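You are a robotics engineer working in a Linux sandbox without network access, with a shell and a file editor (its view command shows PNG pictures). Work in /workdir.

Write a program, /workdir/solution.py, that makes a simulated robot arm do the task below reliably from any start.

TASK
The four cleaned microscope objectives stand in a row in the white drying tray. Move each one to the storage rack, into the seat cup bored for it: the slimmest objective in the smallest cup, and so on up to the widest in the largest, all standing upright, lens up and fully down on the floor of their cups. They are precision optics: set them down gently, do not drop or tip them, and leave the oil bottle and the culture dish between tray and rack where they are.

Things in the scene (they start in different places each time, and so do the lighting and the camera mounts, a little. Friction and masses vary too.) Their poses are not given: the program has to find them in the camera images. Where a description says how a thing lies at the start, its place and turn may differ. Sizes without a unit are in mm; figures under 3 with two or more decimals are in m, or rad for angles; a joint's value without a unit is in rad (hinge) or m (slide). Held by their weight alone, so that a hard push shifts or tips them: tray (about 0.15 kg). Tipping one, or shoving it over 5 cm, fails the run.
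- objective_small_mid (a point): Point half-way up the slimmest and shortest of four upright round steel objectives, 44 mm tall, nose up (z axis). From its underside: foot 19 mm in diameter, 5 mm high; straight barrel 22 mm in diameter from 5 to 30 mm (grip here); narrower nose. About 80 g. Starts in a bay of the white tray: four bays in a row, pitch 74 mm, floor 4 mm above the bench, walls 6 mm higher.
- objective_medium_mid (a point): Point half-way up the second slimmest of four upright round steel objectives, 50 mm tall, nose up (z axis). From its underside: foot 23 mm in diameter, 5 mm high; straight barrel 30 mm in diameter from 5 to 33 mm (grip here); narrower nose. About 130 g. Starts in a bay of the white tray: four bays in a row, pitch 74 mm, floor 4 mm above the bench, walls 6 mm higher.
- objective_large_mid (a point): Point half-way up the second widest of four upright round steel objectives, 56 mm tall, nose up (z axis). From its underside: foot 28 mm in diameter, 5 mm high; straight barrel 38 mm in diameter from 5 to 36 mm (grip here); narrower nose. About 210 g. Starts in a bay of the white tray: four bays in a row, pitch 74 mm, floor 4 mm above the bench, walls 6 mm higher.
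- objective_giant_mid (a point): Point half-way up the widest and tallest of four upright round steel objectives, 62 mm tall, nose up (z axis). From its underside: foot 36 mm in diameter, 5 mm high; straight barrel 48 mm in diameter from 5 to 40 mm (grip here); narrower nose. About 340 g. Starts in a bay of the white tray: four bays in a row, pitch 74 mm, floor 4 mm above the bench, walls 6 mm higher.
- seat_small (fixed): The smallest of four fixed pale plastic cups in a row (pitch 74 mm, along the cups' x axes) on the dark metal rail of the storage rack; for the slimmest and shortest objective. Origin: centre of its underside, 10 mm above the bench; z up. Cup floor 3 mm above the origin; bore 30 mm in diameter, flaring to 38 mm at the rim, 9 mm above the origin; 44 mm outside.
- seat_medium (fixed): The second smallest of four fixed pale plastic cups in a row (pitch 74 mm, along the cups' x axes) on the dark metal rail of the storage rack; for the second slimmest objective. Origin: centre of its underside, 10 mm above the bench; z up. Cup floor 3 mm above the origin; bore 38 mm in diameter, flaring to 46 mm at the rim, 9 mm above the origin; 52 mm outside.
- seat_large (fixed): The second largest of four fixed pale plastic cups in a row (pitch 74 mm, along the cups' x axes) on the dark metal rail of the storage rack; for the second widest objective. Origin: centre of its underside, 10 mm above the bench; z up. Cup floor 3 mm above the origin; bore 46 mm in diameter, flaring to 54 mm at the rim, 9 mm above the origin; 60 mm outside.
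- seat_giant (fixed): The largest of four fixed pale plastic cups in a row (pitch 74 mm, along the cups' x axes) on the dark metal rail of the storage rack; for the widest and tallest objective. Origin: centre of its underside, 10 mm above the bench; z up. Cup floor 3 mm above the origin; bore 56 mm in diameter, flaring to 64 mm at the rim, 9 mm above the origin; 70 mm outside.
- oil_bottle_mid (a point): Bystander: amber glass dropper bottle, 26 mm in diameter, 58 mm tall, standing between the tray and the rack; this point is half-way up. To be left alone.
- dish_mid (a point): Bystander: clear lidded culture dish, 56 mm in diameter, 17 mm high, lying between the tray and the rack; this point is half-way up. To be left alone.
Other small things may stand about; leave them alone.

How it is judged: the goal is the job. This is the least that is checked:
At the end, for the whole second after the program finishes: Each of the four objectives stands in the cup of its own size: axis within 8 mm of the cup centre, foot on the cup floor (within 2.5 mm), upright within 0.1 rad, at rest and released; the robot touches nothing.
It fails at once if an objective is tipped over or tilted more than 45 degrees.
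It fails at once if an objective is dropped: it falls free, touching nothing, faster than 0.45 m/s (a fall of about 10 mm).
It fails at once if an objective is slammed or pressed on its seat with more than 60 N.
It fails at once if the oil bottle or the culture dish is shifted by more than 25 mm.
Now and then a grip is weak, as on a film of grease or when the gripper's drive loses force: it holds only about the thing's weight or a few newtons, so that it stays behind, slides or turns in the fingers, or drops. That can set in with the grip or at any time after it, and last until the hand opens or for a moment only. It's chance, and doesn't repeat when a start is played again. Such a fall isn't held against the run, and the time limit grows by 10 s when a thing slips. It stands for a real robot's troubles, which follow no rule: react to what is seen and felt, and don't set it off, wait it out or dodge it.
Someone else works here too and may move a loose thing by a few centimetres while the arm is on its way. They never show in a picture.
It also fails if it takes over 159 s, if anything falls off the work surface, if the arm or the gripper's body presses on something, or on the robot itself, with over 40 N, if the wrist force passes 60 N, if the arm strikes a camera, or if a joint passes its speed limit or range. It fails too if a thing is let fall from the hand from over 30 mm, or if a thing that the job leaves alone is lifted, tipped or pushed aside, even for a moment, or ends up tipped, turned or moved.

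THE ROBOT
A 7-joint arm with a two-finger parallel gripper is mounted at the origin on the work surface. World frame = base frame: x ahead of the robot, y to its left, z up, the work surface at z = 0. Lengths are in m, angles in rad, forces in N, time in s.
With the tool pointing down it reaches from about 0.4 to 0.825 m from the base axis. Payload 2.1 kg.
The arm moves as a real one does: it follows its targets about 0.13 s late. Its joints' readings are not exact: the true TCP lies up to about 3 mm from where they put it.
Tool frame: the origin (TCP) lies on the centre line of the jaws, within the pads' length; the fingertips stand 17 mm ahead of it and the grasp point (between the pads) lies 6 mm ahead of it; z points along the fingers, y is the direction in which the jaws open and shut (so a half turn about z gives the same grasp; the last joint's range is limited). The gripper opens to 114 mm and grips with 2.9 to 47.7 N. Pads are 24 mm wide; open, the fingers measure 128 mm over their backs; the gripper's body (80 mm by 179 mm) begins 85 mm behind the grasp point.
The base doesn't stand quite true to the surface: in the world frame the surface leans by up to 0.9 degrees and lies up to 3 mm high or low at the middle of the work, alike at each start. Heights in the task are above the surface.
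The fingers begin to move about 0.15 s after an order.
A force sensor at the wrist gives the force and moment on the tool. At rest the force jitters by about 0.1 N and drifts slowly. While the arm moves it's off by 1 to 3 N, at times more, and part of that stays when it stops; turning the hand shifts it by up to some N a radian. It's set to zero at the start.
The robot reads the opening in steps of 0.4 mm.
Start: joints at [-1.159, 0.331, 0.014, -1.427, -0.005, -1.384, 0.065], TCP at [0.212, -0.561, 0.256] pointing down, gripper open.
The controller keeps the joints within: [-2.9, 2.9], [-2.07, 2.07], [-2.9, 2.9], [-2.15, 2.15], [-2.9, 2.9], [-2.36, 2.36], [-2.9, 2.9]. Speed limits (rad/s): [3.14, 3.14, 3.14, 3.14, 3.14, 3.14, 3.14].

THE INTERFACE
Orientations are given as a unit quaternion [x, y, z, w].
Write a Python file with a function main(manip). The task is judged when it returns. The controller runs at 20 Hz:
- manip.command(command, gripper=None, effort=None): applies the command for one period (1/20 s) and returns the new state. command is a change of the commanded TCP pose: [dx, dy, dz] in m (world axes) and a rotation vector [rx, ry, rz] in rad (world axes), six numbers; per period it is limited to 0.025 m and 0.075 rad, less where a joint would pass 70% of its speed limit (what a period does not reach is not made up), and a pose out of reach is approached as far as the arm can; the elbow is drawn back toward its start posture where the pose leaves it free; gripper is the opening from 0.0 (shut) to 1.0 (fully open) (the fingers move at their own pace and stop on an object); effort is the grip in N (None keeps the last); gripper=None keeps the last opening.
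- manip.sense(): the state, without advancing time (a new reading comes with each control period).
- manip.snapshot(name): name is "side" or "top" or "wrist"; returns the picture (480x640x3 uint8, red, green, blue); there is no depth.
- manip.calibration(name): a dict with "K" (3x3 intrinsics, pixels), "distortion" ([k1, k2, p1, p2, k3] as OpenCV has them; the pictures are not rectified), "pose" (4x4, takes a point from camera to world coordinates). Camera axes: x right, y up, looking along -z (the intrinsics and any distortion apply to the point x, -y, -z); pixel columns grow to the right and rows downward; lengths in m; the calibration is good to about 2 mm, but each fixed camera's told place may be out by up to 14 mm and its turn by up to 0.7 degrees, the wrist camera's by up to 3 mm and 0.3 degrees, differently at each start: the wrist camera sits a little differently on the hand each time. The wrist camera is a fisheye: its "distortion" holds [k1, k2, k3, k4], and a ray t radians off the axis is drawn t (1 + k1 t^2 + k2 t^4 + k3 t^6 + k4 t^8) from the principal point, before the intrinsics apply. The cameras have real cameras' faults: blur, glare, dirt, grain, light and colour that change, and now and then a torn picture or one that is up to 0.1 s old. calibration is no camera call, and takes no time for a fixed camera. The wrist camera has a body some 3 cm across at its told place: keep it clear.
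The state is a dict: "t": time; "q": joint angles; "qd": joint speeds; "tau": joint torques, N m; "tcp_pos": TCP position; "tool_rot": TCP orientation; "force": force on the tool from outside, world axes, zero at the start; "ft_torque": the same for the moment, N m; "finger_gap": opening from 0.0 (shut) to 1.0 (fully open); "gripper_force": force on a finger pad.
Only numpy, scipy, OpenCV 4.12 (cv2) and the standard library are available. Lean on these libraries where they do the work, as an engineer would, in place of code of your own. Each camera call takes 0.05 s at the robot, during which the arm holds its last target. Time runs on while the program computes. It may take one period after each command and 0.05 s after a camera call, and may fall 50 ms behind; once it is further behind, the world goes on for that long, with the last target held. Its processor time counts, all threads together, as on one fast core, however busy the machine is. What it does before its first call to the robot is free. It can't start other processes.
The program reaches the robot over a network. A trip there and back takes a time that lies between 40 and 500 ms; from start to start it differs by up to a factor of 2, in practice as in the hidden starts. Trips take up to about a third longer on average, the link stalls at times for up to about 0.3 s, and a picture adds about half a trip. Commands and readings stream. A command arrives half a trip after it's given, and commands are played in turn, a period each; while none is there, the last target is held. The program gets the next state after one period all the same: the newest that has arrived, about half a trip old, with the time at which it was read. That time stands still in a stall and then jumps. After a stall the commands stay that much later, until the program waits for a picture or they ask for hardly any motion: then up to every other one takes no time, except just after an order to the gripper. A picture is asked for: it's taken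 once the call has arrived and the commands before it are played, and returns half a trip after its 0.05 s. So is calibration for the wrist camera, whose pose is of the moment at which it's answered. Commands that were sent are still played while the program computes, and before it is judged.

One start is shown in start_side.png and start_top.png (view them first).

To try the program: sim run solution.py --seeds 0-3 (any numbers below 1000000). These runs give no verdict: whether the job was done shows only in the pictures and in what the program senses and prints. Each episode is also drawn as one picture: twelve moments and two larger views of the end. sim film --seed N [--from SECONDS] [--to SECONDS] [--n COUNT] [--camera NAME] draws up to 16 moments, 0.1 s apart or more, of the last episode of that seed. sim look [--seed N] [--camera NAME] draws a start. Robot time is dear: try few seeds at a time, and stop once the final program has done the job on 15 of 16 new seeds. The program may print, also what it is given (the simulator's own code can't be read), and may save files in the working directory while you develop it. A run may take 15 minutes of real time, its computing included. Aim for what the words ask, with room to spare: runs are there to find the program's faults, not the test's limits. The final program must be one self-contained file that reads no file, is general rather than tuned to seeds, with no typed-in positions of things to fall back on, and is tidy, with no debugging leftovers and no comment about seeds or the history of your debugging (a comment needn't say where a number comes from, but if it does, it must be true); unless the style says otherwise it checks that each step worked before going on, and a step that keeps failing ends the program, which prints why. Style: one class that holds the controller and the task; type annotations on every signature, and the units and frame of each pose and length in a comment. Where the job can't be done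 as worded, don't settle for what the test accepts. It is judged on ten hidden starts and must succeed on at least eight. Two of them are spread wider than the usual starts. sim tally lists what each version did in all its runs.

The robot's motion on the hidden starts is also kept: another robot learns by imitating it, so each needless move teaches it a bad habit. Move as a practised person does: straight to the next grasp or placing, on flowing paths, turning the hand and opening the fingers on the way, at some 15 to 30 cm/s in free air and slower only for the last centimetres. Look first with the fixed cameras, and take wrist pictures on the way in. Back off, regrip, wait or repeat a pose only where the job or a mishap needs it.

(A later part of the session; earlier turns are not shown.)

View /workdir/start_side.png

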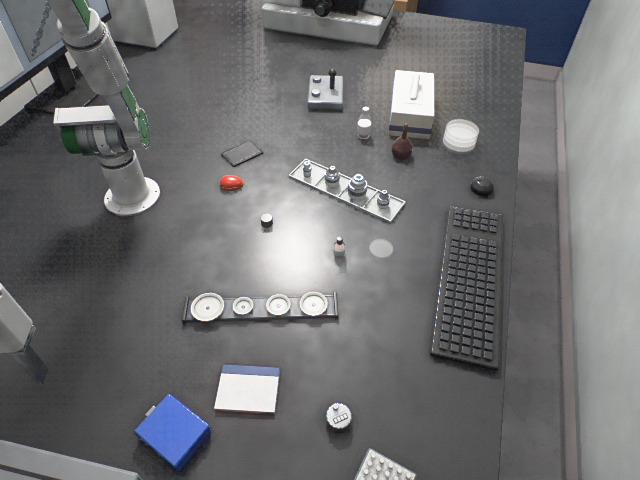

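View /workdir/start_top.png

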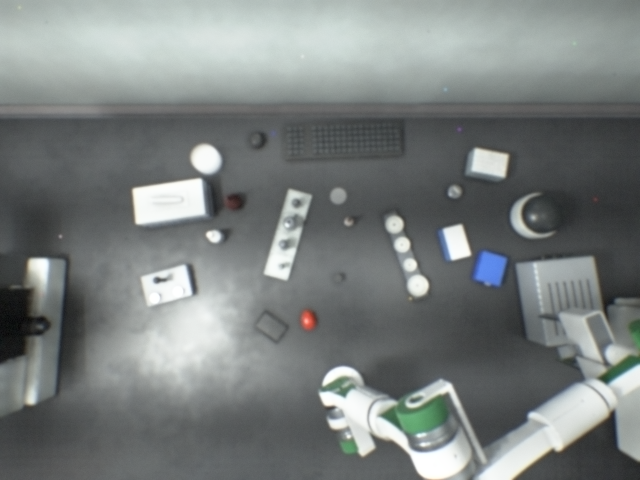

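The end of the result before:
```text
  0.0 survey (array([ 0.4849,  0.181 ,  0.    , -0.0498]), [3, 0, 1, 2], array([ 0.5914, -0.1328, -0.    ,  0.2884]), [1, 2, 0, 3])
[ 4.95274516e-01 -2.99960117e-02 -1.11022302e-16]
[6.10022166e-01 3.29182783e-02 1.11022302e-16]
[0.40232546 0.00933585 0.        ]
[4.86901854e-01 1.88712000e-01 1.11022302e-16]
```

```bash
cd /workdir; (cat solution.py; echo 'SPOT=(.50,.035);LEAN=.26'; cat dev/stage.py dev/rec.py) > dev/staged.py; sim run dev/staged.py --seeds 100 > data/st.txt; python3 dev/ana.py data/st.txt v; grep drawn data/st.txt
```

View /workdir/pics/a.png

```text
seed 100: stopped at 1.24 s: the program stopped with an error, or used up its computing time (1.24 s, 0.62 s of it while the program computed)
  : {'wrist_N': 0.3, 'joint_speed': 0.01}
  printed:
    Traceback (most recent call last):
      File "/workdir/dev/staged.py", line 773, in main
        try: _main(r)
             ~~~~~^^^
      File "/workdir/dev/staged.py", line 704, in main
        ObjectiveMover(manip).run()
        ~~~~~~~~~~~~~~~~~~~~~~~~~^^
      File "/workdir/dev/staged.py", line 690, in run
        if self.transfer(size):
           ~~~~~~~~~~~~~^^^^^^
      File "/workdir/dev/staged.py", line 666, in transfer
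        foot = self.approach(size)
      File "/workdir/dev/staged.py", line 748, in g
        r=f(self,*a,**k); x=fmt(self,a,r)
      File "/workdir/dev/staged.py", line 713, in _approach
        _n['approach']+=1
        ~~^^^^^^^^^^^^
    TypeError: string indices must be integers, not 'str'
1 run
       0.0 survey (([ 0.4849,  0.181 ,  0.    , -0.0498]), [3, 0, 1, 2], ([ 0.5914, -0.1328, -0.    ,  0.2884]), [1, 2, 0, 3])
seed 100 drawn, picture: /workdir/pics/film_17_100.png
```

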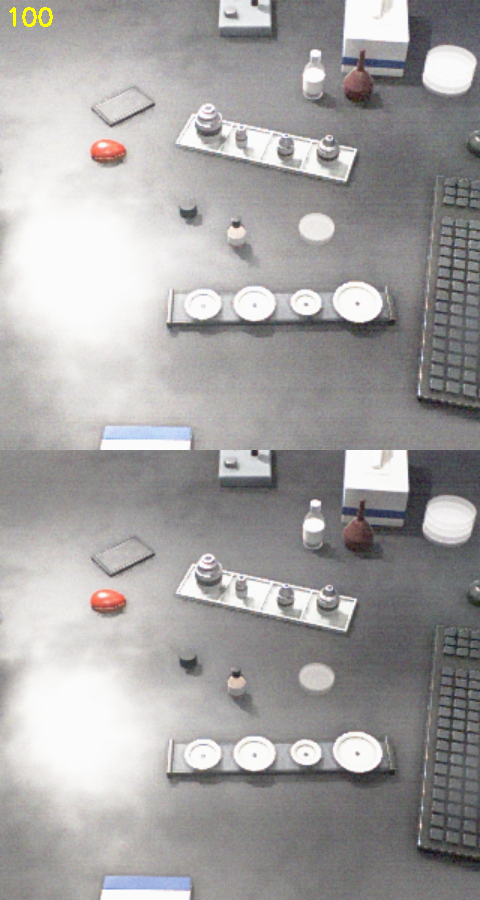

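```bash
cd /workdir; sed -i 's/\b_n\b/_cnt/g' dev/stage.py; (cat solution.py; echo 'SPOT=(.50,.07);LEAN=.26'; cat dev/stage.py dev/rec.py) > dev/staged.py; sim run dev/staged.py --seeds 100 > data/st.txt; python3 dev/ana.py data/st.txt v; grep drawn data/st.txt
```

View /workdir/pics/a.png

```text
seed 100: ran (71.53 s, 2.51 s of it while the program computed)
  : {'wrist_N': 11.32, 'joint_speed': 0.35}
  printed:
    STAGE wrong bay and cup order
    STAGE stays behind
    The medium objective slipped out of the hand.
    STAGE left on bench
    The large objective slipped out of the hand.
    The large objective isn't where it should be; looking for it.
    STAGE turned in the fingers
    STAGE tray moved
    The giant objective isn't where it should be; looking for it.
    All four objectives stand in their cups.
1 run
   weak 29 ['30.0:0N/0mm/z106', '30.1:0N/0mm/z107', '30.1:0N/0mm/z110', '30.2:0N/0mm/z113', '30.2:0N/0mm/z117', '30.3:0N/0mm/z121', '30.3:0N/0mm/z127', '30.4:0N/0mm/z132', '30.4:0N/0mm/z137', '30.5:0N/0mm/z142', '30.5:0N/0mm/z147', '30.6:0N/0mm/z151']
       0.0 survey (([ 0.4849,  0.181 ,  0.    , -0.0498]), [3, 0, 1, 2], ([ 0.5914, -0.1328, -0.    ,  0.2884]), [1, 2, 0, 3])
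       4.9 sight_tray (([ 0.443 ,  0.2073, -0.0005, -0.0388]), 1.1)
       5.1 sight_tray (([ 0.4865,  0.2046, -0.001 , -0.0418]), 1.44)
       5.1 approach (1, (0, ([0.445 , 0.1998, 0.003 ]), 1.0004057532974653))
       6.8 sight_tray (([ 0.4869,  0.2047, -0.0017, -0.0398]), 1.4)
       6.8 approach (1, (1, ([0.5261, 0.1938, 0.0023]), 0.8078728010877967))
       8.6 grasp (True, ([  1.6,  -0.3, -32. ]), 29.7, 0.75)
      10.7 carry (False, ([  1.6,  -0.3, -32. ]), 0.4, 0)
      11.9 sight_tray (([ 0.4875,  0.2048, -0.0022, -0.0406]), 1.42)
      11.9 approach (1, (1, ([0.526 , 0.1947, 0.0018]), 0.7976848894863257))
      13.6 grasp (True, ([ -0.2,  -0.3, -32.8]), 29.7, 0.75)
      16.6 sight_rack (([ 0.5957, -0.1191,  0.0001,  0.2918]), [1, 2, 0, 3], 1.62)
      16.6 carry (True, ([ -0.2,  -0.3, -33.8]), 29.7, 0)
      18.6 touch_down (True, ([-0.1,  0.1, -0.3]))
      19.0 stands_seated (True, ([-0.4,  0.4,  0. ]), 0.7)
      22.1 sight_tray (([ 0.4877,  0.2053, -0.0022, -0.041 ]), 1.61)
      22.1 approach (2, (2, ([0.599 , 0.2019, 0.0018]), 0.9729540968047721))
      23.7 grasp (True, ([  1.2,  -0.4, -34.9]), 37.7, 0.74)
      27.6 touch_down (True, ([0.2, 0.7, 1.5]))
      31.4 carry (False, ([  1.2,  -0.4, -34.9]), 0.4, 0)
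      32.2 stands_seated (False, ([ 3.8, 10.5,  0. ]), 0.32)
      33.4 hunt (None, {2: (([ 0.5014,  0.0708, -0.001 ]), -0.12150267957693481)})
      35.5 approach (2, (2, ([ 0.5014,  0.0708, -0.001 ]), 0.7430857299893562))
      37.3 grasp (True, ([  0.7,  -0.2, -34.6]), 37.7, 0.83)
      40.1 sight_rack (([ 0.5954, -0.119 , -0.0001,  0.2913]), [1, 2, 0, 3], 1.25)
      40.1 carry (True, ([  0.7,  -0.2, -34.6]), 37.7, 0)
      41.5 touch_down (True, ([-0.2, -0.1,  0.5]))
      42.1 stands_seated (True, ([-0.4,  0. ,  0. ]), 0.93)
      45.2 sight_tray (([ 0.4861,  0.2057, -0.0011, -0.0391]), 1.22)
      45.2 approach (0, (0, ([0.4442, 0.2012, 0.0029]), 0.9484953289585454))
      46.9 grasp (True, ([  1.5,  -0.3, -31.7]), 21.3, 0.76)
      52.1 sight_rack (([ 0.5954, -0.119 , -0.0001,  0.2913]), [1, 2, 0, 3], 1.04)
      52.1 carry (True, ([ 10.1,  -0.3, -36.4]), 21.3, -18)
      54.0 touch_down (True, ([ 0. ,  0.5, -2.9]))
      54.6 stands_seated (True, ([1.1, 1.5, 0. ]), 0.93)
      57.8 sight_tray (([ 0.5739,  0.201 , -0.0006, -0.0411]), 0.99)
      58.0 sight_tray (([ 0.5737,  0.2009, -0.0019, -0.0405]), 1.0)
      59.5 hunt (None, {2: (([ 0.5014,  0.0708, -0.001 ]), -0.12150267957693481), 3: (([ 0.3797,  0.2134, -0.001 ]), -0.27338181493694014)})
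      59.5 approach (3, (3, ([ 0.3797,  0.2134, -0.001 ]), 0.8363949800508895))
      61.4 approach (3, (3, ([ 0.3797,  0.2149, -0.001 ]), 0.8690074934358043))
      63.2 grasp (True, ([ -0.5,   0.2, -36.7]), 47.9, 0.89)
      66.6 sight_rack (([ 0.5954, -0.119 , -0.0001,  0.2913]), [1, 2, 0, 3], 0.77)
      66.6 carry (True, ([ -0.5,   0.2, -36.7]), 47.9, 0)
      68.4 touch_down (True, ([-0.2,  0.1, -3.8]))
      68.8 stands_seated (True, ([2.2, 0. , 0. ]), 0.89)
seed 100 drawn, picture: /workdir/pics/film_18_100.png
```

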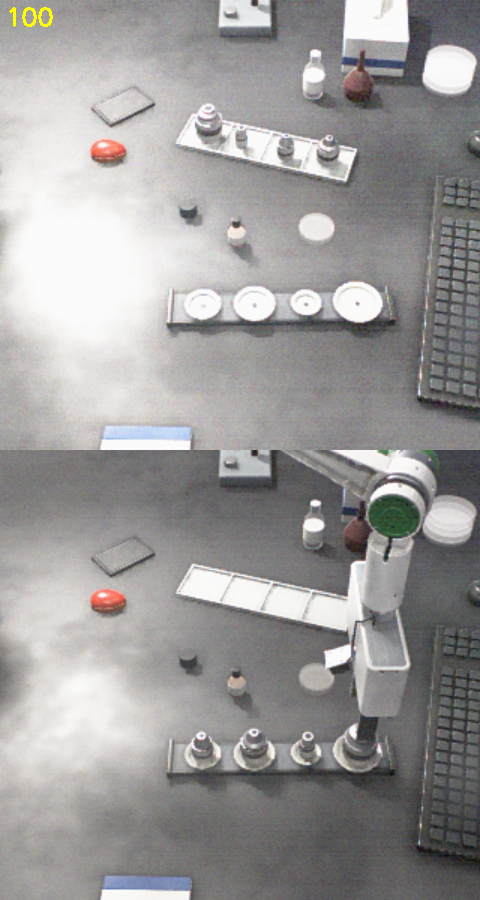

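```bash
cd /workdir; PYTHONPATH=dev python3 - <<'E'
from ed import *
rep('''    outline = tray_outline()
    return fit_row(view, outline, search_row(view, outline, centre, half, yaws, step))
''','''    return fit_tray(view, search_row(view, tray_outline(), centre, half, yaws, step))
''')
rep('''def find_tray(''','''def fit_tray(view: View, tray: Row) -> tuple[Row, float]:
    """As fit_row for the tray, whose long sides fit anywhere along the row: its ends settle where."""
    outline = tray_outline()
    tray, score = fit_row(view, outline, tray)
    places = tray[:3] + np.arange(-0.1, 0.1, 0.001)[:, None] * turn(tray[3])[:, 0]
    place = places[support(view, outline, places, turn(tray[3])).argmax()]
    if np.linalg.norm(place - tray[:3]) < 0.002:
        return tray, score
    return best([(tray, score), fit_row(view, outline, np.r_[place, tray[3]])])


def find_tray(''')
rep('''        tray, score = fit_row(view, tray_outline(), self.tray)
        if not self.tray_sighted or score < ROW_SURE + 0.3:
            yaws = self.tray[3] + np.linspace(-0.3, 0.3, 13)''','''        tray, score = fit_tray(view, self.tray)
        if score < ROW_SURE:
            yaws = self.tray[3] + np.linspace(-0.3, 0.3, 17)''')
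rep('''            self.move_fingers(open_gap(size), lambda: self.gap() > 2 * BARREL_RADIUS[size])
        if self.rack_sighted and self.stands_seated(size, slipped):
            return True
''','''        if self.rack_sighted and np.linalg.norm(self.target[:2] - self.cup_floor(size)[:2]) < 0.04:
            if slipped:
                self.move_fingers(open_gap(size), lambda: self.gap() > 2 * BARREL_RADIUS[size])
            if self.stands_seated(size, slipped):
                return True
''')
save()
E
cat > dev/t5.py <<'E'
import sys;sys.path.insert(0,'.')
from solution import *
import pickle,time
from numpy import array
cv2.setNumThreads(1);rng=np.random.default_rng(0)
np.set_printoptions(precision=3,suppress=True,linewidth=200)
N=B=0;TT=[]
for f in sys.argv[1:]:
    D=pickle.load(open(f'data/r_s{f}.pkl','rb'))
    class Fake:
        def sense(s):return D['pics'][0][2]
        def calibration(s,n):return D['cal'][n]
    m=ObjectiveMover(Fake())
    tr=[(float(t.split()[0]),t.split()[1],eval(t.split(None,2)[2])) for t in D['trace']]
    true=np.median([x[0] for t,n,x in tr if n=='sight_tray'],0)
    for t,n,x in tr:
        if n!='sight_tray':continue
        i,pose=min(D['views'],key=lambda v:abs(D['pics'][v[0]][2]['t']-t));v=make_view(D['pics'][i][1],{**D['cal']['wrist'],'pose':pose},m.clear)
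        for r in range(8):
            m.tray=true+rng.uniform(-1,1,4)*(.045,.045,.005,.2)*(1 if r else .03);t0=time.process_time();m.sight_tray(v);TT.append(time.process_time()-t0);e=m.tray-true;N+=1
            if np.abs(e[:3]).max()>.004:B+=1;print(f,t,e,support(v,tray_outline(),m.tray[:3],turn(m.tray[3])))
print(B,N,np.mean(TT[::8]),np.mean(TT))
E
OPENBLAS_NUM_THREADS=1 python3 dev/t5.py 6 13 16 23 100 101 102 103
```

```text
6 5.1 [-0.074 -0.024  0.002  0.003] [1.261]
13 15.7 [-0.146  0.044 -0.     0.   ] [1.522]
13 27.4 [-0.039  0.02  -0.004 -0.042] [0.07]
13 37.9 [ 0.004 -0.001 -0.005  0.001] [1.3]
23 27.4 [-0.009  0.003 -0.    -0.   ] [1.3]
23 27.4 [-0.009  0.003 -0.    -0.   ] [1.3]
23 27.4 [-0.009  0.003 -0.    -0.   ] [1.298]
23 27.4 [-0.009  0.003 -0.    -0.   ] [1.3]
23 27.4 [-0.009  0.003 -0.    -0.   ] [1.3]
23 27.4 [-0.009  0.003 -0.     0.   ] [1.299]
23 27.4 [-0.009  0.003 -0.    -0.   ] [1.3]
23 27.4 [-0.009  0.003 -0.    -0.001] [1.3]
101 15.0 [ 0.007 -0.007 -0.002  0.129] [0.154]
103 4.1 [-0.059 -0.048  0.003  0.007] [1.235]
14 288 0.008671063555555442 0.05367943019444446
```

```bash
cd /workdir; PYTHONPATH=dev python3 - <<'E'
from ed import *
between("def fit_tray(","def find_tray(",'''def fit_tray(view: View, tray: Row) -> tuple[Row, float]:
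    """As fit_row for the tray. Its long sides fit anywhere along the row, but mustn't run on past its ends."""
    outline = tray_outline()
    tray, score = fit_row(view, outline, tray)
    (length, width), places = TRAY_HALF, tray[:3] + np.arange(-0.1, 0.1, 0.001)[:, None] * turn(tray[3])[:, 0]
    overruns = [line((side * x, -side * width, TRAY_RIM), (side * (x + 0.02), -side * width, TRAY_RIM), -1, 10)
                for side in (-1, 1) for x in (-length - 0.02, length)]
    place = places[support(view, np.vstack([outline, *overruns]), places, turn(tray[3])).argmax()]
    if np.linalg.norm(place - tray[:3]) < 0.002:
        return tray, score
    return fit_row(view, outline, np.r_[place, tray[3]])


''')
save()
E
OPENBLAS_NUM_THREADS=1 python3 dev/t5.py 6 13 16 23 100 101 102 103; python3 dev/show.py s23:11 s13:11 s101:6
```

View /workdir/pics/a.png

```text
13 27.4 [-0.039  0.02  -0.004 -0.042] [0.07]
13 37.9 [ 0.004 -0.001 -0.005  0.001] [1.3]
101 15.0 [ 0.007 -0.007 -0.002  0.129] [0.154]
103 4.1 [ 0.002  0.005 -0.005  0.002] [1.107]
4 288 0.009573971944444265 0.05732291380902775
```

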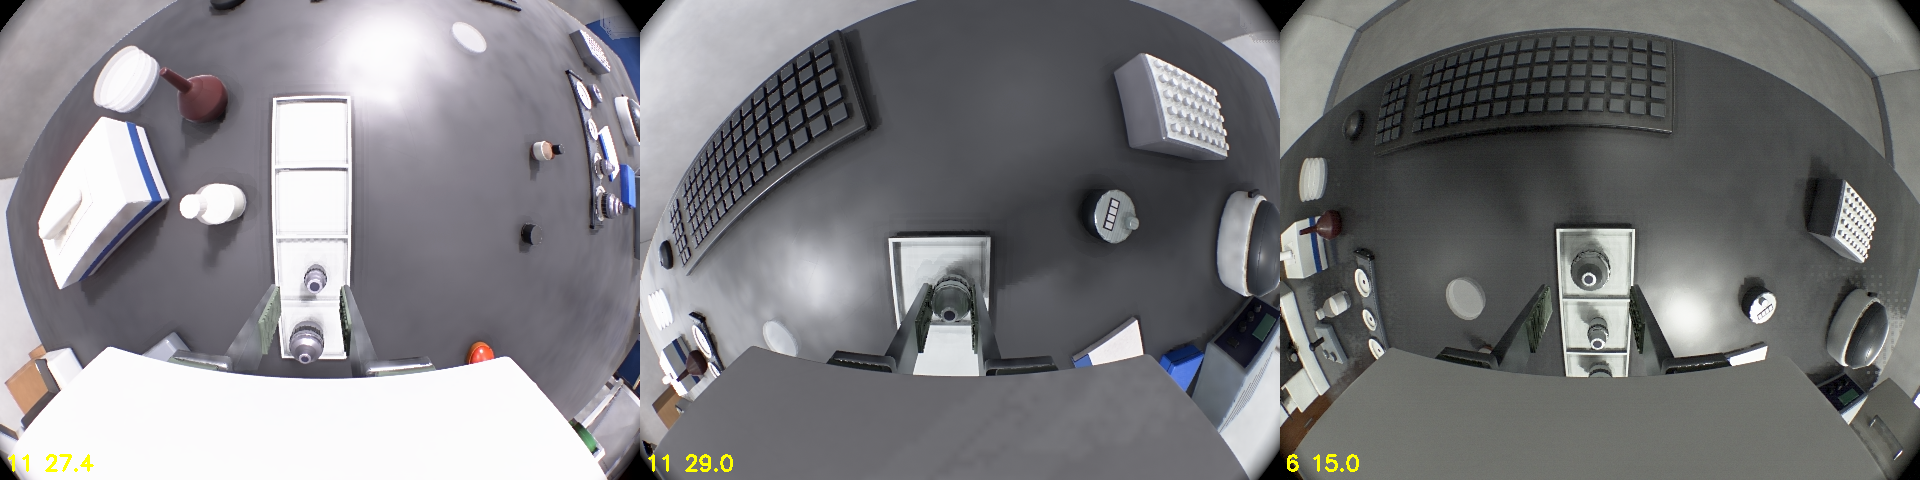

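```bash
cd /workdir; PYTHONPATH=dev python3 - <<'E'
from ed import *
rep('''    def grip_firm(''','''    def on_barrel(self, size: int) -> bool:
        """Whether the pads are as far apart as this objective's barrel is thick."""
        return abs(self.gap() - 2 * BARREL_RADIUS[size]) < 0.003

    def away(self, point: Array) -> float:
        """Level distance (m) from the hand's commanded place to a point or Pose (m, world)."""
        return np.linalg.norm(self.target[:2] - point[:2])

    def grip_firm(''')
rep('''            on_barrel = abs(self.gap() - 2 * BARREL_RADIUS[size]) < 0.003
''','')
rep("centred = on_barrel and","centred = self.on_barrel(size) and")
rep('''        near = np.linalg.norm((goal - self.target)[:2]) < 0.03
        top = max(goal[2], CLOSE_LOOK_Z + 0.02) if near else''','''        top = max(goal[2], CLOSE_LOOK_Z + 0.02) if self.away(goal) < 0.03 else''')
rep("np.linalg.norm(aim[:2] - self.target[:2])","self.away(aim)")
between("    def seating_pose(","        forces = [self",'''    def standing_pose(self, place: Array, yaw: float) -> Pose:
        """The pose, turned by yaw (rad), that stands the held objective upright on a place (m, world)."""
        pose = np.r_[place, yaw, -self.lean, 0.0]
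        pose[:3] -= attitude(pose).apply(self.foot)
        return pose

    def seating_pose(self, size: int) -> Pose:
        """The pose that stands the held objective in its cup."""
        return self.standing_pose(self.cup_floor(size), self.rack[3])

    def carry(self, size: int, origin: Array) -> bool:
        """Take the held objective from origin (m, world) over its cup; False if the grip gives on the way."""
        def grip_gives() -> bool:
            return self.hand_empty() or (not self.on_barrel(size) and self.away(origin) < PUT_BACK_RANGE)

        for least in np.linspace(ROW_SURE, ROW_SEEN, MAX_TRIES):
            goal = self.seating_pose(size) + 0.04 * UP
            if not self.rack_sighted:
                goal[2] = ROUGH_LOOK_Z
            if np.linalg.norm((goal - self.target)[:3]) > 0.01 and not self.travel(goal, until=grip_gives):
                if grip_gives():
                    return False
                continue
            view = self.look()
            if self.hand_empty():
                return False
            self.sight_rack(view, least)
            if self.rack_sighted and self.away(self.seating_pose(size)) < 0.045:
                self.sight_held(view, size)
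                return True
        raise RuntimeError(f"the {NAMES[size]} cup can't be {'reached' if self.rack_sighted else 'seen'}")

    def put_back(self, size: int, origin: Array) -> None:
        """Stand an objective that hangs by its nose on origin (m, world) again, for a new grip."""
        yaw = self.whereabouts(size)[1]
        self.glide([(over(self.standing_pose(origin, yaw), max(self.target[2], CLOSE_LOOK_Z), yaw), 0.12)], 0.4)
        self.hold(2)
        view = self.look()
        if not self.hand_empty():
            print(f"The {NAMES[size]} objective has slid onto its nose; putting it back.")
            self.sight_held(view, size)
            self.touch_down(size, self.standing_pose(origin, yaw))
            self.release()

    def touch_down(self, size: int, floor: Pose) -> bool:
        """Lower the held objective, creeping from just above floor, until it's felt to stand; whether it was."""
        height = max(self.target[2] - floor[2], 0.016)
        depth = 0.007 - self.foot[2] - GRIP_HEIGHT[size]  # below floor; the fingertips stay clear of rims
        creep, creep_top = (floor - depth * UP, 0.012), floor[2] + 0.007
        path = list(self.plan([(floor + (height - 0.008) * UP, 0.1), (floor + 0.007 * UP, 0.1), creep], 0.4))
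''')
between("            floor = self.seating_pose(size, 0.0)","            if self.hand_empty():",'''            floor = self.seating_pose(size)
            touched = self.touch_down(size, floor)
''')
between("        if self.carry(size):","            if slipped:\n                self.move",'''        if self.carry(size, foot):
            self.seat(size)
        elif self.away(foot) < PUT_BACK_RANGE:
            if not self.hand_empty():
                self.put_back(size, foot)
            print(f"The grip on the {NAMES[size]} objective gave; taking it again.")
            return False
        slipped = self.hand_empty()
        if self.rack_sighted and self.away(self.cup_floor(size)) < 0.04:
''')
rep("ROW_SEEN, ROW_SURE, OBJ","PUT_BACK_RANGE = 0.06  # m from where an objective was lifted\nROW_SEEN, ROW_SURE, OBJ")
save()
r=open('dev/rec.py').read().replace("s.reading()-a[0]","s.reading()-a[1]");open('dev/rec.py','w').write(r)
E
cat > dev/stage.py <<'E'

_cnt={'carry':0}
_c,_a=ObjectiveMover.carry,ObjectiveMover.approach
def _approach(s,size):
    if size==s.cups[3] and 'moved' not in _cnt:
        _cnt['moved']=1;print('STAGE tray moved');s.tray=s.tray+(.03,-.03,0,.12)
    return _a(s,size)
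def _carry(s,size,o):
    if size==0 and 'nose' not in _cnt:
        _cnt['nose']=1;print('STAGE on nose');s.release();s.hold(4);s.glide([(s.target+.021*UP,.1)],.4);s.hold(3);s.move_fingers(0,s.grip_firm)
    r=_c(s,size,o)
    if size==2 and 'rim' not in _cnt:
        _cnt['rim']=1;print('STAGE lands on rim');s.foot=s.foot+(0,.013,0)
    return r
ObjectiveMover.carry,ObjectiveMover.approach=_carry,_approach
E
cat solution.py dev/stage.py dev/rec.py > dev/staged.py; sim run dev/staged.py --seeds 101 > data/st.txt; python3 dev/ana.py data/st.txt v; OPENBLAS_NUM_THREADS=1 python3 dev/t.py 2>&1 | head -30 | grep -c "True True"
```

```text
seed 101: ran (66.71 s, 2.17 s of it while the program computed)
  : {'wrist_N': 10.6, 'joint_speed': 0.26}
  printed:
    STAGE lands on rim
    The large objective isn't where it should be; looking for it.
    STAGE on nose
    The small objective has slid onto its nose; putting it back.
    The grip on the small objective gave; taking it again.
    STAGE tray moved
    The medium objective isn't where it should be; looking for it.
    All four objectives stand in their cups.
1 run
       0.0 survey (([ 0.538 , -0.1631,  0.    ,  0.1036]), [3, 1, 0, 2], ([ 0.4674,  0.2572, -0.    , -0.089 ]), [3, 2, 0, 1])
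       3.6 sight_tray (([ 0.5374, -0.1553,  0.0027,  0.1085]), 1.6)
       3.6 approach (3, (3, ([ 0.4319, -0.1633,  0.0067]), 0.9091622887312302))
       6.2 grasp (True, ([  0.4,  -0.8, -36.5]), 47.9, 0.79)
       9.6 sight_rack (([ 0.4664,  0.2672, -0.0016, -0.0825]), [3, 2, 0, 1], 1.48)
       9.6 carry (True, ([  0.4,  -0.8, -36.5]), 47.9, 0)
      11.5 touch_down (True, ([0.6, 0.6, 0.6]))
      11.9 stands_seated (True, ([0.4, 1.1, 0. ]), 0.92)
      15.5 sight_tray (([ 0.5391, -0.1566,  0.0008,  0.1088]), 1.59)
      15.5 approach (2, (2, ([ 0.654 , -0.1397,  0.0048]), 1.0497494712471962))
      17.1 grasp (True, ([  0.1,  -0.6, -34.5]), 37.7, 0.81)
      20.7 sight_rack (([ 0.4664,  0.2672, -0.0016, -0.0825]), [3, 2, 0, 1], 1.17)
      20.7 carry (True, ([  0.1,  12.4, -34.5]), 37.7, 0)
      22.0 touch_down (True, ([0.4, 2.5, 1.8]))
      22.6 stands_seated (False, ([ 0., -6.,  0.]), 0.66)
      24.2 hunt (None, {2: (([0.428 , 0.2655, 0.0114]), -0.08254351881240635)})
      25.9 approach (2, (2, ([0.4291, 0.264 , 0.0114]), 0.7836404966988734))
      28.1 grasp (True, ([  1.9,  -0.8, -36.1]), 37.7, 0.58)
      29.7 sight_rack (([ 0.4664,  0.2672, -0.0016, -0.0825]), [3, 2, 0, 1], 1.09)
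      29.7 carry (True, ([  1.9,  -0.8, -36.1]), 37.7, 0)
      31.2 touch_down (True, ([-0.8, -1.4, -0.9]))
      31.8 stands_seated (True, ([-1.5, -0.8,  0. ]), 0.82)
      35.2 sight_tray (([ 0.5385, -0.156 ,  0.001 ,  0.1078]), 1.28)
      35.2 approach (0, (0, ([ 0.5794, -0.154 ,  0.005 ]), 0.8842680445606155))
      36.8 grasp (True, ([  0.3,  -0.6, -31. ]), 21.3, 0.69)
      38.7 carry (False, ([  0.3,  -0.6, -31. ]), 13.7, 0)
      41.1 touch_down (True, ([-0. , -0.2, -0.4]))
      42.8 sight_tray (([ 0.5387, -0.1561,  0.0009,  0.1103]), 1.28)
      42.8 approach (0, (0, ([ 0.5796, -0.1539,  0.0049]), 0.8628400461748242))
      44.4 grasp (True, ([  0.1,  -0.4, -31.1]), 21.3, 0.73)
      47.8 sight_rack (([ 0.4664,  0.2672, -0.0016, -0.0825]), [3, 2, 0, 1], 1.04)
      47.8 carry (True, ([  0.1,  -0.4, -31.1]), 21.3, 0)
      49.3 touch_down (True, ([-0.3,  0.4, -0.9]))
      49.7 stands_seated (True, ([0., 0., 0.]), 0.83)
      53.1 sight_tray (([ 0.5382, -0.1561,  0.0016,  0.1086]), 1.56)
      53.3 sight_tray (([ 0.5384, -0.1561,  0.001 ,  0.1092]), 1.55)
      54.8 hunt (None, {2: (([0.428 , 0.2655, 0.0114]), -0.08254351881240635), 1: (([ 0.5059, -0.1629,  0.005 ]), 0.10918762661554403)})
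      54.8 approach (1, (1, ([ 0.5059, -0.1629, -0.0003]), 0.7762076343143625))
      56.5 approach (1, (1, ([ 0.507 , -0.1633,  0.005 ]), 0.7437008523515293))
      58.4 grasp (True, ([ -1.3,  -0.7, -32.8]), 29.7, 0.69)
      61.8 sight_rack (([ 0.4664,  0.2672, -0.0016, -0.0825]), [3, 2, 0, 1], 0.86)
      61.8 carry (True, ([ -1.3,  -0.7, -33.8]), 29.7, 0)
      63.4 touch_down (True, ([-0.2,  0.4, -2.5]))
      63.9 stands_seated (True, ([0.4, 0.4, 0. ]), 0.85)
30
```

```bash
cd /workdir; PYTHONPATH=dev python3 - <<'E'
from ed import *
between('''        for _ in range(2):
            view = self.look()
            if size not in self.strays:''',"        if score > OBJECTIVE_SEEN + 0.2",'''        for _ in range(2):
            if self.away(place) > 0.012:  # the tray was elsewhere, and a finger may hide the objective
                self.glide([(over(place, height, yaw), 0.15)], 0.5)
                self.hold(2)
            view = self.look()
            if not stray:
                self.sight_tray(view)
            place, yaw = self.whereabouts(size)
            found, foot, score = identify(view, place, 0.026)
            if found == size and score > OBJECTIVE_SEEN and (not stray or shows_lens(view, size, foot)):
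                return foot
''')
rep("0.2 and size not in self.strays:","0.2 and not stray:")
rep('''        height = CLOSE_LOOK_Z if self.tray_sighted and size not in self.strays else''','''        stray = size in self.strays
        height = CLOSE_LOOK_Z if self.tray_sighted and not stray else''')
save()
E
sed -n '/^class/,$p' solution.py; awk 'length>120' solution.py
```

```text
class ObjectiveMover:
    """The arm's controller and the task."""

    def __init__(self, manip: Any) -> None:
        self.manip = manip
        self.wrist = manip.calibration("wrist")
        self.state = manip.sense()
        self.target = self.reading()  # the commanded Pose, as the joints' readings will show it
        self.mount = np.linalg.inv(hand_frame(self.target)) @ self.wrist["pose"]  # camera to hand frame, m
        self.clear = self.clear_of_gripper()
        self.looks = 0
        self.tray: Row = np.zeros(4)
        self.rack: Row = np.zeros(4)
        self.tray_sighted = self.rack_sighted = False  # by the wrist camera
        self.bays: list[int] = []  # sizes, innermost first
        self.cups: list[int] = []
        # Objectives that a mishap has left elsewhere: foot (m, world) and the yaw (rad) to grip with.
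        self.strays: dict[int, tuple[Array, float]] = {}
        self.foot = np.zeros(3)  # of the held objective (m, hand frame)
        self.lean = 0.0  # its turn about the hand's y axis (rad)

    # ----- Controller -----

    def reading(self) -> Pose:
        """Where the hand is."""
        hand = Rotation.from_quat(self.state["tool_rot"]) * Rotation.from_euler("x", np.pi)
        return np.r_[self.state["tcp_pos"], hand.as_euler("ZYX")]

    def gap(self) -> float:
        """Distance between the pads (m)."""
        return self.state["finger_gap"] * MAX_GAP

    def hand_empty(self) -> bool:
        """Whether the fingers have shut further than even a nose would let them."""
        return self.gap() < 0.008

    def on_barrel(self, size: int) -> bool:
        """Whether the pads are as far apart as this objective's barrel is thick."""
        return abs(self.gap() - 2 * BARREL_RADIUS[size]) < 0.003

    def away(self, point: Array) -> float:
        """Level distance (m) from the hand's commanded place to a point or Pose (m, world)."""
        return np.linalg.norm(self.target[:2] - point[:2])

    def grip_firm(self) -> bool:
        """Whether the pads press with most of the force that was asked for."""
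        return self.state["gripper_force"] > 0.6 * GRIP_FORCE

    def step(self, pose: Pose, gap: Optional[float] = None) -> None:
        """Command a pose for one period, and a new distance between the pads (m) if one is given."""
        change = np.r_[pose[:3] - self.target[:3], (attitude(pose) * attitude(self.target).inv()).as_rotvec()]
        order = () if gap is None else (gap / MAX_GAP, GRIP_FORCE)
        self.state = self.manip.command(change, *order)
        self.target = pose.copy()

    def hold(self, periods: int) -> None:
        """Let the arm, which lags behind its commands, catch up."""
        for _ in range(periods):
            self.step(self.target)

    def plan(self, legs: Sequence[tuple[Pose, float]], blend: float) -> Array:
        """Poses, one a period, along legs (end, speed in m/s); ends and corners are rounded over blend (s)."""
        path = [self.target[None]]
        for end, speed in legs:
            start = path[-1][-1]
            duration = max(np.linalg.norm((end - start)[:3]) / speed, np.linalg.norm((end - start)[3:]) / TURN_RATE)
            leg = np.linspace(start, end, int(duration / PERIOD) + 2)
            radius = np.hypot(leg[:, 0], leg[:, 1])
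            leg[:, :2] *= np.maximum(1, min(INNER_REACH, radius[0], radius[-1]) / radius)[:, None]
            path.append(leg[1:])
        count = round(blend / PERIOD)
        window = np.sin(np.linspace(0, np.pi, count + 2)[1:-1])
        padded = np.pad(np.vstack(path), ((count - 2, count - 1), (0, 0)), "edge")
        return np.lib.stride_tricks.sliding_window_view(padded, count, 0) @ (window / window.sum())

    def glide(self, legs: Sequence[tuple[Pose, float]], blend: float, gap: Optional[float] = None,
              until: Optional[Callable[[], bool]] = None) -> bool:
        """Follow legs; False if cut short by a bump or by until. The fingers go to gap (m) once in free air."""
        force = self.state["force"].copy()
        for pose in self.plan(legs, blend):
            stride = pose - self.target
            free = self.reading()[2] > CLOSE_LOOK_Z
            self.step(pose, gap if free else None)
            gap = None if free else gap
            if np.linalg.norm(self.state["force"]) > np.linalg.norm(force) + BUMP_FORCE:
                print("The hand met something; stopping.")
                self.ease_to(self.reading())
                return False
            if until is not None and until():
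                for share in (0.75, 0.5, 0.25):
                    self.step(self.target + share * stride)
                return False
        return True

    def ease_to(self, pose: Pose) -> None:
        """Take the commanded pose back to pose at once, so that the hand stops pressing."""
        count = int(np.linalg.norm((pose - self.target)[:3]) / 0.015) + 2
        for between in np.linspace(self.target, pose, count)[1:]:
            self.step(between)

    def travel(self, goal: Pose, gap: Optional[float] = None, until: Optional[Callable[[], bool]] = None) -> bool:
        """Go to goal in one arc over the things on the bench; gap and until are as for glide."""
        top = max(goal[2], CLOSE_LOOK_Z + 0.02) if self.away(goal) < 0.03 else TRAVEL_Z
        rise = max(top - self.target[2], 0.0)
        legs = [(self.target + rise * UP, 0.22), (over(goal, top, goal[3]), 0.28), (goal, 0.2)]
        if not self.glide(legs, 0.7, gap, until):
            return False
        self.hold(2)
        return True

    def move_fingers(self, gap: float, done: Callable[[], bool]) -> bool:
        """Order the pads to gap (m); whether done came true in the time that may take."""
        self.step(self.target, gap)
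        deadline = self.state["t"] + 1.5
        while not done() and self.state["t"] < deadline:
            self.step(self.target)
        return done()

    def clear_of_gripper(self) -> Array:
        """1 at the wrist camera's pixels that the gripper's body doesn't hide."""
        pixels = np.dstack(np.meshgrid(np.arange(2.0, 640, 4), np.arange(2.0, 480, 4)))
        plane = cv2.fisheye.undistortPoints(pixels, self.wrist["K"], self.wrist["distortion"])
        rays = np.dstack([plane, np.ones(plane.shape[:2])]) * (1, -1, -1) @ self.mount[:3, :3].T
        return cv2.resize((rays[..., 0] > 0.78 * rays[..., 2]).astype(np.float32), (640, 480))

    def look(self) -> View:
        """Take a wrist picture. The arm is at rest then, which also shows how far it is off its commands."""
        before, start = self.reading(), self.state["t"]
        picture = self.manip.snapshot("wrist")
        self.state = self.manip.sense()
        after = self.reading()
        pose = after + (before - after) * 0.07 / max(self.state["t"] - start, 0.07)  # at the exposure
        self.looks += 1
        self.target += max(1 / self.looks, 0.5) * (after - self.target)
        return make_view(picture, {**self.wrist, "pose": hand_frame(pose) @ self.mount}, self.clear)

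    # ----- Finding things -----

    def survey(self) -> None:
        """Find both rows, and the order of the sizes in each, with the fixed cameras."""
        for _ in range(MAX_TRIES):
            views = [make_view(self.manip.snapshot(name), self.manip.calibration(name)) for name in ("top", "side")]
            tray, rack = self.survey_row(views, find_tray, bay_votes), self.survey_row(views, find_rack, cup_votes)
            if tray and rack:
                (self.tray, self.bays), (self.rack, self.cups) = tray, rack
                return
        raise RuntimeError(f"the fixed cameras don't show the {'rack' if tray else 'tray'}")

    @staticmethod
    def survey_row(views: Sequence[View], find: Callable[..., tuple[Row, float]],
                   votes: Callable[[View, Row], Array]) -> Optional[tuple[Row, list[int]]]:
        """A row and its order of sizes: sought all over one view, then near that place in the other."""
        sightings = []
        for first, second in (views, views[::-1]):
            row, score = find(first, REACH_CENTRE, REACH_HALF, np.radians(np.arange(-90, 90, 4)), 0.005)
            again = find(second, row[:3] * (1, 1, 0), (0.07, 0.07), row[3] + np.linspace(-0.06, 0.06, 5), 0.004)
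            seen = [item for item in ((first, row, score), (second, *again)) if item[2] > ROW_SEEN]
            sightings.append((seen, sum(item[2] for item in seen)))
            if len(seen) == 2 or score > ROW_SURE:
                break
        seen = best(sightings)[0]
        if not seen:
            return None
        order = ORDERS[np.argmax(sum(votes(view, row) for view, row, _ in seen))]
        return np.mean([row for _, row, _ in seen], 0) * (1, 1, 0, 1), order.tolist()

    def sight_tray(self, view: View) -> None:
        """Update the tray's place from a wrist picture; someone may have moved it."""
        tray, score = fit_tray(view, self.tray)
        if score < ROW_SURE:
            yaws = self.tray[3] + np.linspace(-0.3, 0.3, 17)
            tray, score = best([(tray, score), find_tray(view, self.tray[:3], (0.06, 0.06), yaws, 0.003)])
        if score > ROW_SEEN and abs(tray[2]) < 0.012:
            self.tray, self.tray_sighted = tray, True

    def sight_rack(self, view: View, least: float) -> None:
        """Update the rack's place from a wrist picture. First sight takes least support, and checks the order."""
        if self.rack_sighted:
            rack, score = fit_row(view, rack_outline(self.cups), self.rack)
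            if score > ROW_SURE:
                self.rack = (self.rack + rack) / 2
            return
        yaws = self.rack[3] + np.linspace(-0.06, 0.06, 5)
        outline = rack_outline(self.cups)
        rack, score = fit_row(view, outline, search_row(view, outline, self.rack[:3], (0.035, 0.035), yaws, 0.003))
        cups = self.cups
        if score < ROW_SURE:
            other, _ = find_rack(view, self.rack[:3], (0.035, 0.035), yaws, 0.003)
            order = ORDERS[cup_votes(view, other).argmax()].tolist()
            cups, rack, score = best([(cups, rack, score), (order, *fit_row(view, rack_outline(order), other))])
        if score > least:
            self.rack, self.cups, self.rack_sighted = rack, cups, True

    def whereabouts(self, size: int) -> tuple[Array, float]:
        """Where an unseated objective is thought to stand (m, world), and the yaw (rad) to grip it with."""
        return self.strays.get(size, (slot(self.tray, self.bays.index(size), TRAY_FLOOR), self.tray[3]))

    def cup_floor(self, size: int) -> Array:
        """The middle of the floor of an objective's cup (m, world)."""
        return slot(self.rack, self.cups.index(size), CUP_FLOOR)

    def in_cup(self, size: int, foot: Array) -> bool:
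        """Whether a foot (m, world) is in the middle of the objective's own cup."""
        return np.linalg.norm(foot - self.cup_floor(size)) < SEAT_TOLERANCE

    def hunt(self, size: int) -> None:
        """Look about for an objective that has gone astray near the hand, and note where it stands."""
        print(f"The {NAMES[size]} objective isn't where it should be; looking for it.")
        centre, yaw = np.r_[self.target[:2], (self.tray[2] + self.rack[2]) / 2], self.target[3]
        for shift in ((-0.04, 0, 0), (-0.12, 0.04, 0), (0.03, -0.04, 0)):  # m, hand frame
            stand = centre + turn(yaw) @ shift
            self.travel(over(stand * max(1, INNER_REACH / np.hypot(*stand[:2])), TRAVEL_Z, yaw), MAX_GAP)
            view = self.look()
            foot = scan(view, size, centre)
            if foot is not None:
                self.strays[size] = self.footing(foot) or (foot, freest_yaw(view, size, foot, yaw))
                return
        raise RuntimeError(f"the {NAMES[size]} objective isn't to be seen upright; it may have fallen over")

    def footing(self, foot: Array) -> Optional[tuple[Array, float]]:
        """If foot (m, world) is in the tray or on the rack: the point on that floor and the row's yaw (rad)."""
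        for row, width, floor in ((self.tray, TRAY_HALF[1], TRAY_FLOOR), (self.rack, CUP_RADIUS[1], CUP_FLOOR)):
            along, across, _ = np.abs(turn(-row[3]) @ (foot - row[:3]))
            if along < TRAY_HALF[0] and across < width:
                return np.r_[foot[:2], row[2] + floor], row[3]
        return None

    def sight_held(self, view: View, size: int) -> None:
        """Update how the held objective sits, in case it has slid down or turned between the pads."""
        hand = view["pose"] @ np.linalg.inv(self.mount)
        pivot = np.r_[self.foot[:2], -0.01]
        hangs = pivot[2] - self.foot[2] + np.arange(-0.001, 0.04, 0.001)
        fits = []
        for lean in np.radians(np.arange(-30, 31, 3)):
            tilt = Rotation.from_euler("y", lean).as_matrix()
            feet = pivot - hangs[:, None] * tilt[:, 2]
            outline = objective_outline(size, tilt.T @ (self.mount[:3, 3] - feet[0]))
            scores = support(view, outline, hand[:3, 3] + feet @ hand[:3, :3].T, hand[:3, :3] @ tilt)
            fits.append((feet[scores.argmax()], lean, scores.max() + (0.15 if lean == 0 else 0.0)))
        foot, lean, score = best(fits)
        if score > OBJECTIVE_SEEN:
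            self.foot, self.lean = foot, lean

    # ----- Task -----

    def approach(self, size: int) -> Optional[Array]:
        """Bring the open hand over an objective and return its foot (m, world), or None if it isn't there."""
        place, yaw = self.whereabouts(size)
        stray = size in self.strays
        height = CLOSE_LOOK_Z if self.tray_sighted and not stray else ROUGH_LOOK_Z
        if not self.travel(over(place, height, yaw), open_gap(size)):
            return None
        for _ in range(2):
            if self.away(place) > 0.012:  # the tray was elsewhere, and a finger may hide the objective
                self.glide([(over(place, height, yaw), 0.15)], 0.5)
                self.hold(2)
            view = self.look()
            if not stray:
                self.sight_tray(view)
            place, yaw = self.whereabouts(size)
            found, foot, score = identify(view, place, 0.026)
            if found == size and score > OBJECTIVE_SEEN and (not stray or shows_lens(view, size, foot)):
                return foot
        if score > OBJECTIVE_SEEN + 0.2 and not stray:
            self.bays = [{size: found, found: size}.get(other, other) for other in self.bays]
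        else:
            self.hunt(size)
        return None

    def grasp(self, size: int, foot: Array) -> bool:
        """Grip the barrel of the objective that stands at foot (m, world), and see how it sits in the hand."""
        yaw, z = self.whereabouts(size)[1], self.target[2]
        aim = foot - turn(yaw) @ (0, self.foot[1], 0)  # the last grip showed where the camera sees the jaws meet
        aside = self.away(aim) > 0.012
        legs = [(over(aim, z - 0.004, yaw), 0.12), (over(aim, z - 0.012, yaw), 0.04 if aside else 0.12),
                (over(aim, foot[2] + GRIP_HEIGHT[size], yaw), 0.14)]
        if self.gap() < open_gap(size) - 0.004 or not self.glide(legs, 0.7 if aside else 0.5):
            return False
        for _ in range(2):
            self.move_fingers(0.0, lambda: self.grip_firm() or self.gap() < 2 * BARREL_RADIUS[size] + 0.001)
            view = self.look()
            seen, score = find_objective(view, size, foot, 0.014)
            held = (self.mount @ np.linalg.inv(view["pose"]) @ np.r_[seen if score > OBJECTIVE_SEEN else foot, 1])[:3]
            centred = self.on_barrel(size) and np.linalg.norm(held[:2]) < 0.009
            if centred and self.grip_firm():
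                self.foot, self.lean = held, 0.0
                return True
            print(f"The grip on the {NAMES[size]} objective is {'weak' if centred else 'off'}; letting go.")
            self.release()
            if not centred:
                break
        return False

    def release(self) -> None:
        """Open the fingers clear of what they hold."""
        held = self.gap()
        if not self.move_fingers(min(held + 0.018, MAX_GAP), lambda: self.gap() > held + 0.003):
            raise RuntimeError("the gripper doesn't open")

    def standing_pose(self, place: Array, yaw: float) -> Pose:
        """The pose, turned by yaw (rad), that stands the held objective upright on a place (m, world)."""
        pose = np.r_[place, yaw, -self.lean, 0.0]
        pose[:3] -= attitude(pose).apply(self.foot)
        return pose

    def seating_pose(self, size: int) -> Pose:
        """The pose that stands the held objective in its cup."""
        return self.standing_pose(self.cup_floor(size), self.rack[3])

    def carry(self, size: int, origin: Array) -> bool:
        """Take the held objective from origin (m, world) over its cup; False if the grip gives on the way."""
        def grip_gives() -> bool:
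            return self.hand_empty() or (not self.on_barrel(size) and self.away(origin) < PUT_BACK_RANGE)

        for least in np.linspace(ROW_SURE, ROW_SEEN, MAX_TRIES):
            goal = self.seating_pose(size) + 0.04 * UP
            if not self.rack_sighted:
                goal[2] = ROUGH_LOOK_Z
            if np.linalg.norm((goal - self.target)[:3]) > 0.01 and not self.travel(goal, until=grip_gives):
                if grip_gives():
                    return False
                continue
            view = self.look()
            if self.hand_empty():
                return False
            self.sight_rack(view, least)
            if self.rack_sighted and self.away(self.seating_pose(size)) < 0.045:
                self.sight_held(view, size)
                return True
        raise RuntimeError(f"the {NAMES[size]} cup can't be {'reached' if self.rack_sighted else 'seen'}")

    def put_back(self, size: int, origin: Array) -> None:
        """Stand an objective that hangs by its nose on origin (m, world) again, for a new grip."""
        yaw = self.whereabouts(size)[1]
        self.glide([(over(self.standing_pose(origin, yaw), max(self.target[2], CLOSE_LOOK_Z), yaw), 0.12)], 0.4)
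        self.hold(2)
        view = self.look()
        if not self.hand_empty():
            print(f"The {NAMES[size]} objective has slid onto its nose; putting it back.")
            self.sight_held(view, size)
            self.touch_down(size, self.standing_pose(origin, yaw))
            self.release()

    def touch_down(self, size: int, floor: Pose) -> bool:
        """Lower the held objective, creeping from just above floor, until it's felt to stand; whether it was."""
        height = max(self.target[2] - floor[2], 0.016)
        depth = 0.007 - self.foot[2] - GRIP_HEIGHT[size]  # below floor; the fingertips stay clear of rims
        creep, creep_top = (floor - depth * UP, 0.012), floor[2] + 0.007
        path = list(self.plan([(floor + (height - 0.008) * UP, 0.1), (floor + 0.007 * UP, 0.1), creep], 0.4))
        forces = [self.state["force"][2]] * 8
        while path and not self.hand_empty():
            stamp = self.state["t"]
            self.step(path.pop(0))
            while self.state["t"] == stamp and self.target[2] < creep_top:  # don't press on unfelt in a stall
                self.step(self.target)
            rest = np.median(forces[-8:])
            forces.append(self.state["force"][2])
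            z, rise = self.reading()[2], forces[-1] - rest
            if z < creep_top and (rise > 4.0 or (rise > 1.5 and forces[-2] - rest > 0.5)):
                self.ease_to(self.target + max(z - self.target[2], 0.0) * UP)
                return True
            if rise > 4.0:  # sooner than expected: stop, and feel for it slowly from here
                self.ease_to(self.target + (z - self.target[2]) * UP)
                self.hold(5)
                path, creep_top = list(self.plan([creep], 0.2)), np.inf
        return False

    def seat(self, size: int) -> None:
        """Set the held objective down in its cup and let go, unless it leaves the hand before."""
        for _ in range(MAX_TRIES):
            floor = self.seating_pose(size)
            touched = self.touch_down(size, floor)
            if self.hand_empty():
                self.ease_to(self.reading())
                return
            if not touched or self.reading()[2] > floor[2] + 0.005:
                seen, score = find_objective(self.look(), size, self.cup_floor(size), 0.02)
                if score > OBJECTIVE_SEEN and not self.in_cup(size, seen):
                    print(f"The {NAMES[size]} objective caught on its cup; centring it.")
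                    self.foot = self.foot + attitude(floor).inv().apply(seen - self.cup_floor(size))
                    self.glide([(self.target + 0.012 * UP, 0.08)], 0.3)
                    self.hold(3)
                    continue
            self.release()
            return
        raise RuntimeError(f"the {NAMES[size]} objective doesn't go down into its cup")

    def stands_seated(self, size: int, slipped: bool) -> bool:
        """Whether the wrist camera shows the objective upright in its cup, which may be empty if it slipped."""
        for _ in range(2):
            view = self.look()
            foot, score = find_objective(view, size, self.cup_floor(size), 0.012)
            if score > OBJECTIVE_SEEN and self.in_cup(size, foot) and (not slipped or shows_lens(view, size, foot)):
                return True
        return False

    def transfer(self, size: int) -> bool:
        """One try at moving an objective into its cup; whether it stands there now."""
        foot = self.approach(size)
        if foot is not None and self.in_cup(size, foot):
            return True
        if foot is None or not self.grasp(size, foot):
            return False
        if self.carry(size, foot):
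            self.seat(size)
        elif self.away(foot) < PUT_BACK_RANGE:
            if not self.hand_empty():
                self.put_back(size, foot)
            print(f"The grip on the {NAMES[size]} objective gave; taking it again.")
            return False
        slipped = self.hand_empty()
        if self.rack_sighted and self.away(self.cup_floor(size)) < 0.04:
            if slipped:
                self.move_fingers(open_gap(size), lambda: self.gap() > 2 * BARREL_RADIUS[size])
            if self.stands_seated(size, slipped):
                return True
        self.hunt(size)
        return False

    def run(self) -> None:
        """Do the whole job; raises RuntimeError, with the reason, if a step keeps failing."""
        self.survey()
        failures = dict.fromkeys(range(4), 0)  # of the objectives that aren't seated yet
        while failures:
            size = min(failures, key=self.cups.index)
            if self.transfer(size):
                del failures[size]
                continue
            failures[size] += 1
            if failures[size] == MAX_TRIES:
                raise RuntimeError(f"{MAX_TRIES} tries at moving the {NAMES[size]} objective failed")
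        self.glide([(self.target + 0.07 * UP, 0.2)], 0.5)
        self.hold(2)


def main(manip: Any) -> None:
    """Entry point."""
    cv2.setNumThreads(1)
    try:
        ObjectiveMover(manip).run()
        print("All four objectives stand in their cups.")
    except RuntimeError as reason:
        print(f"Stopped: {reason}.")
```

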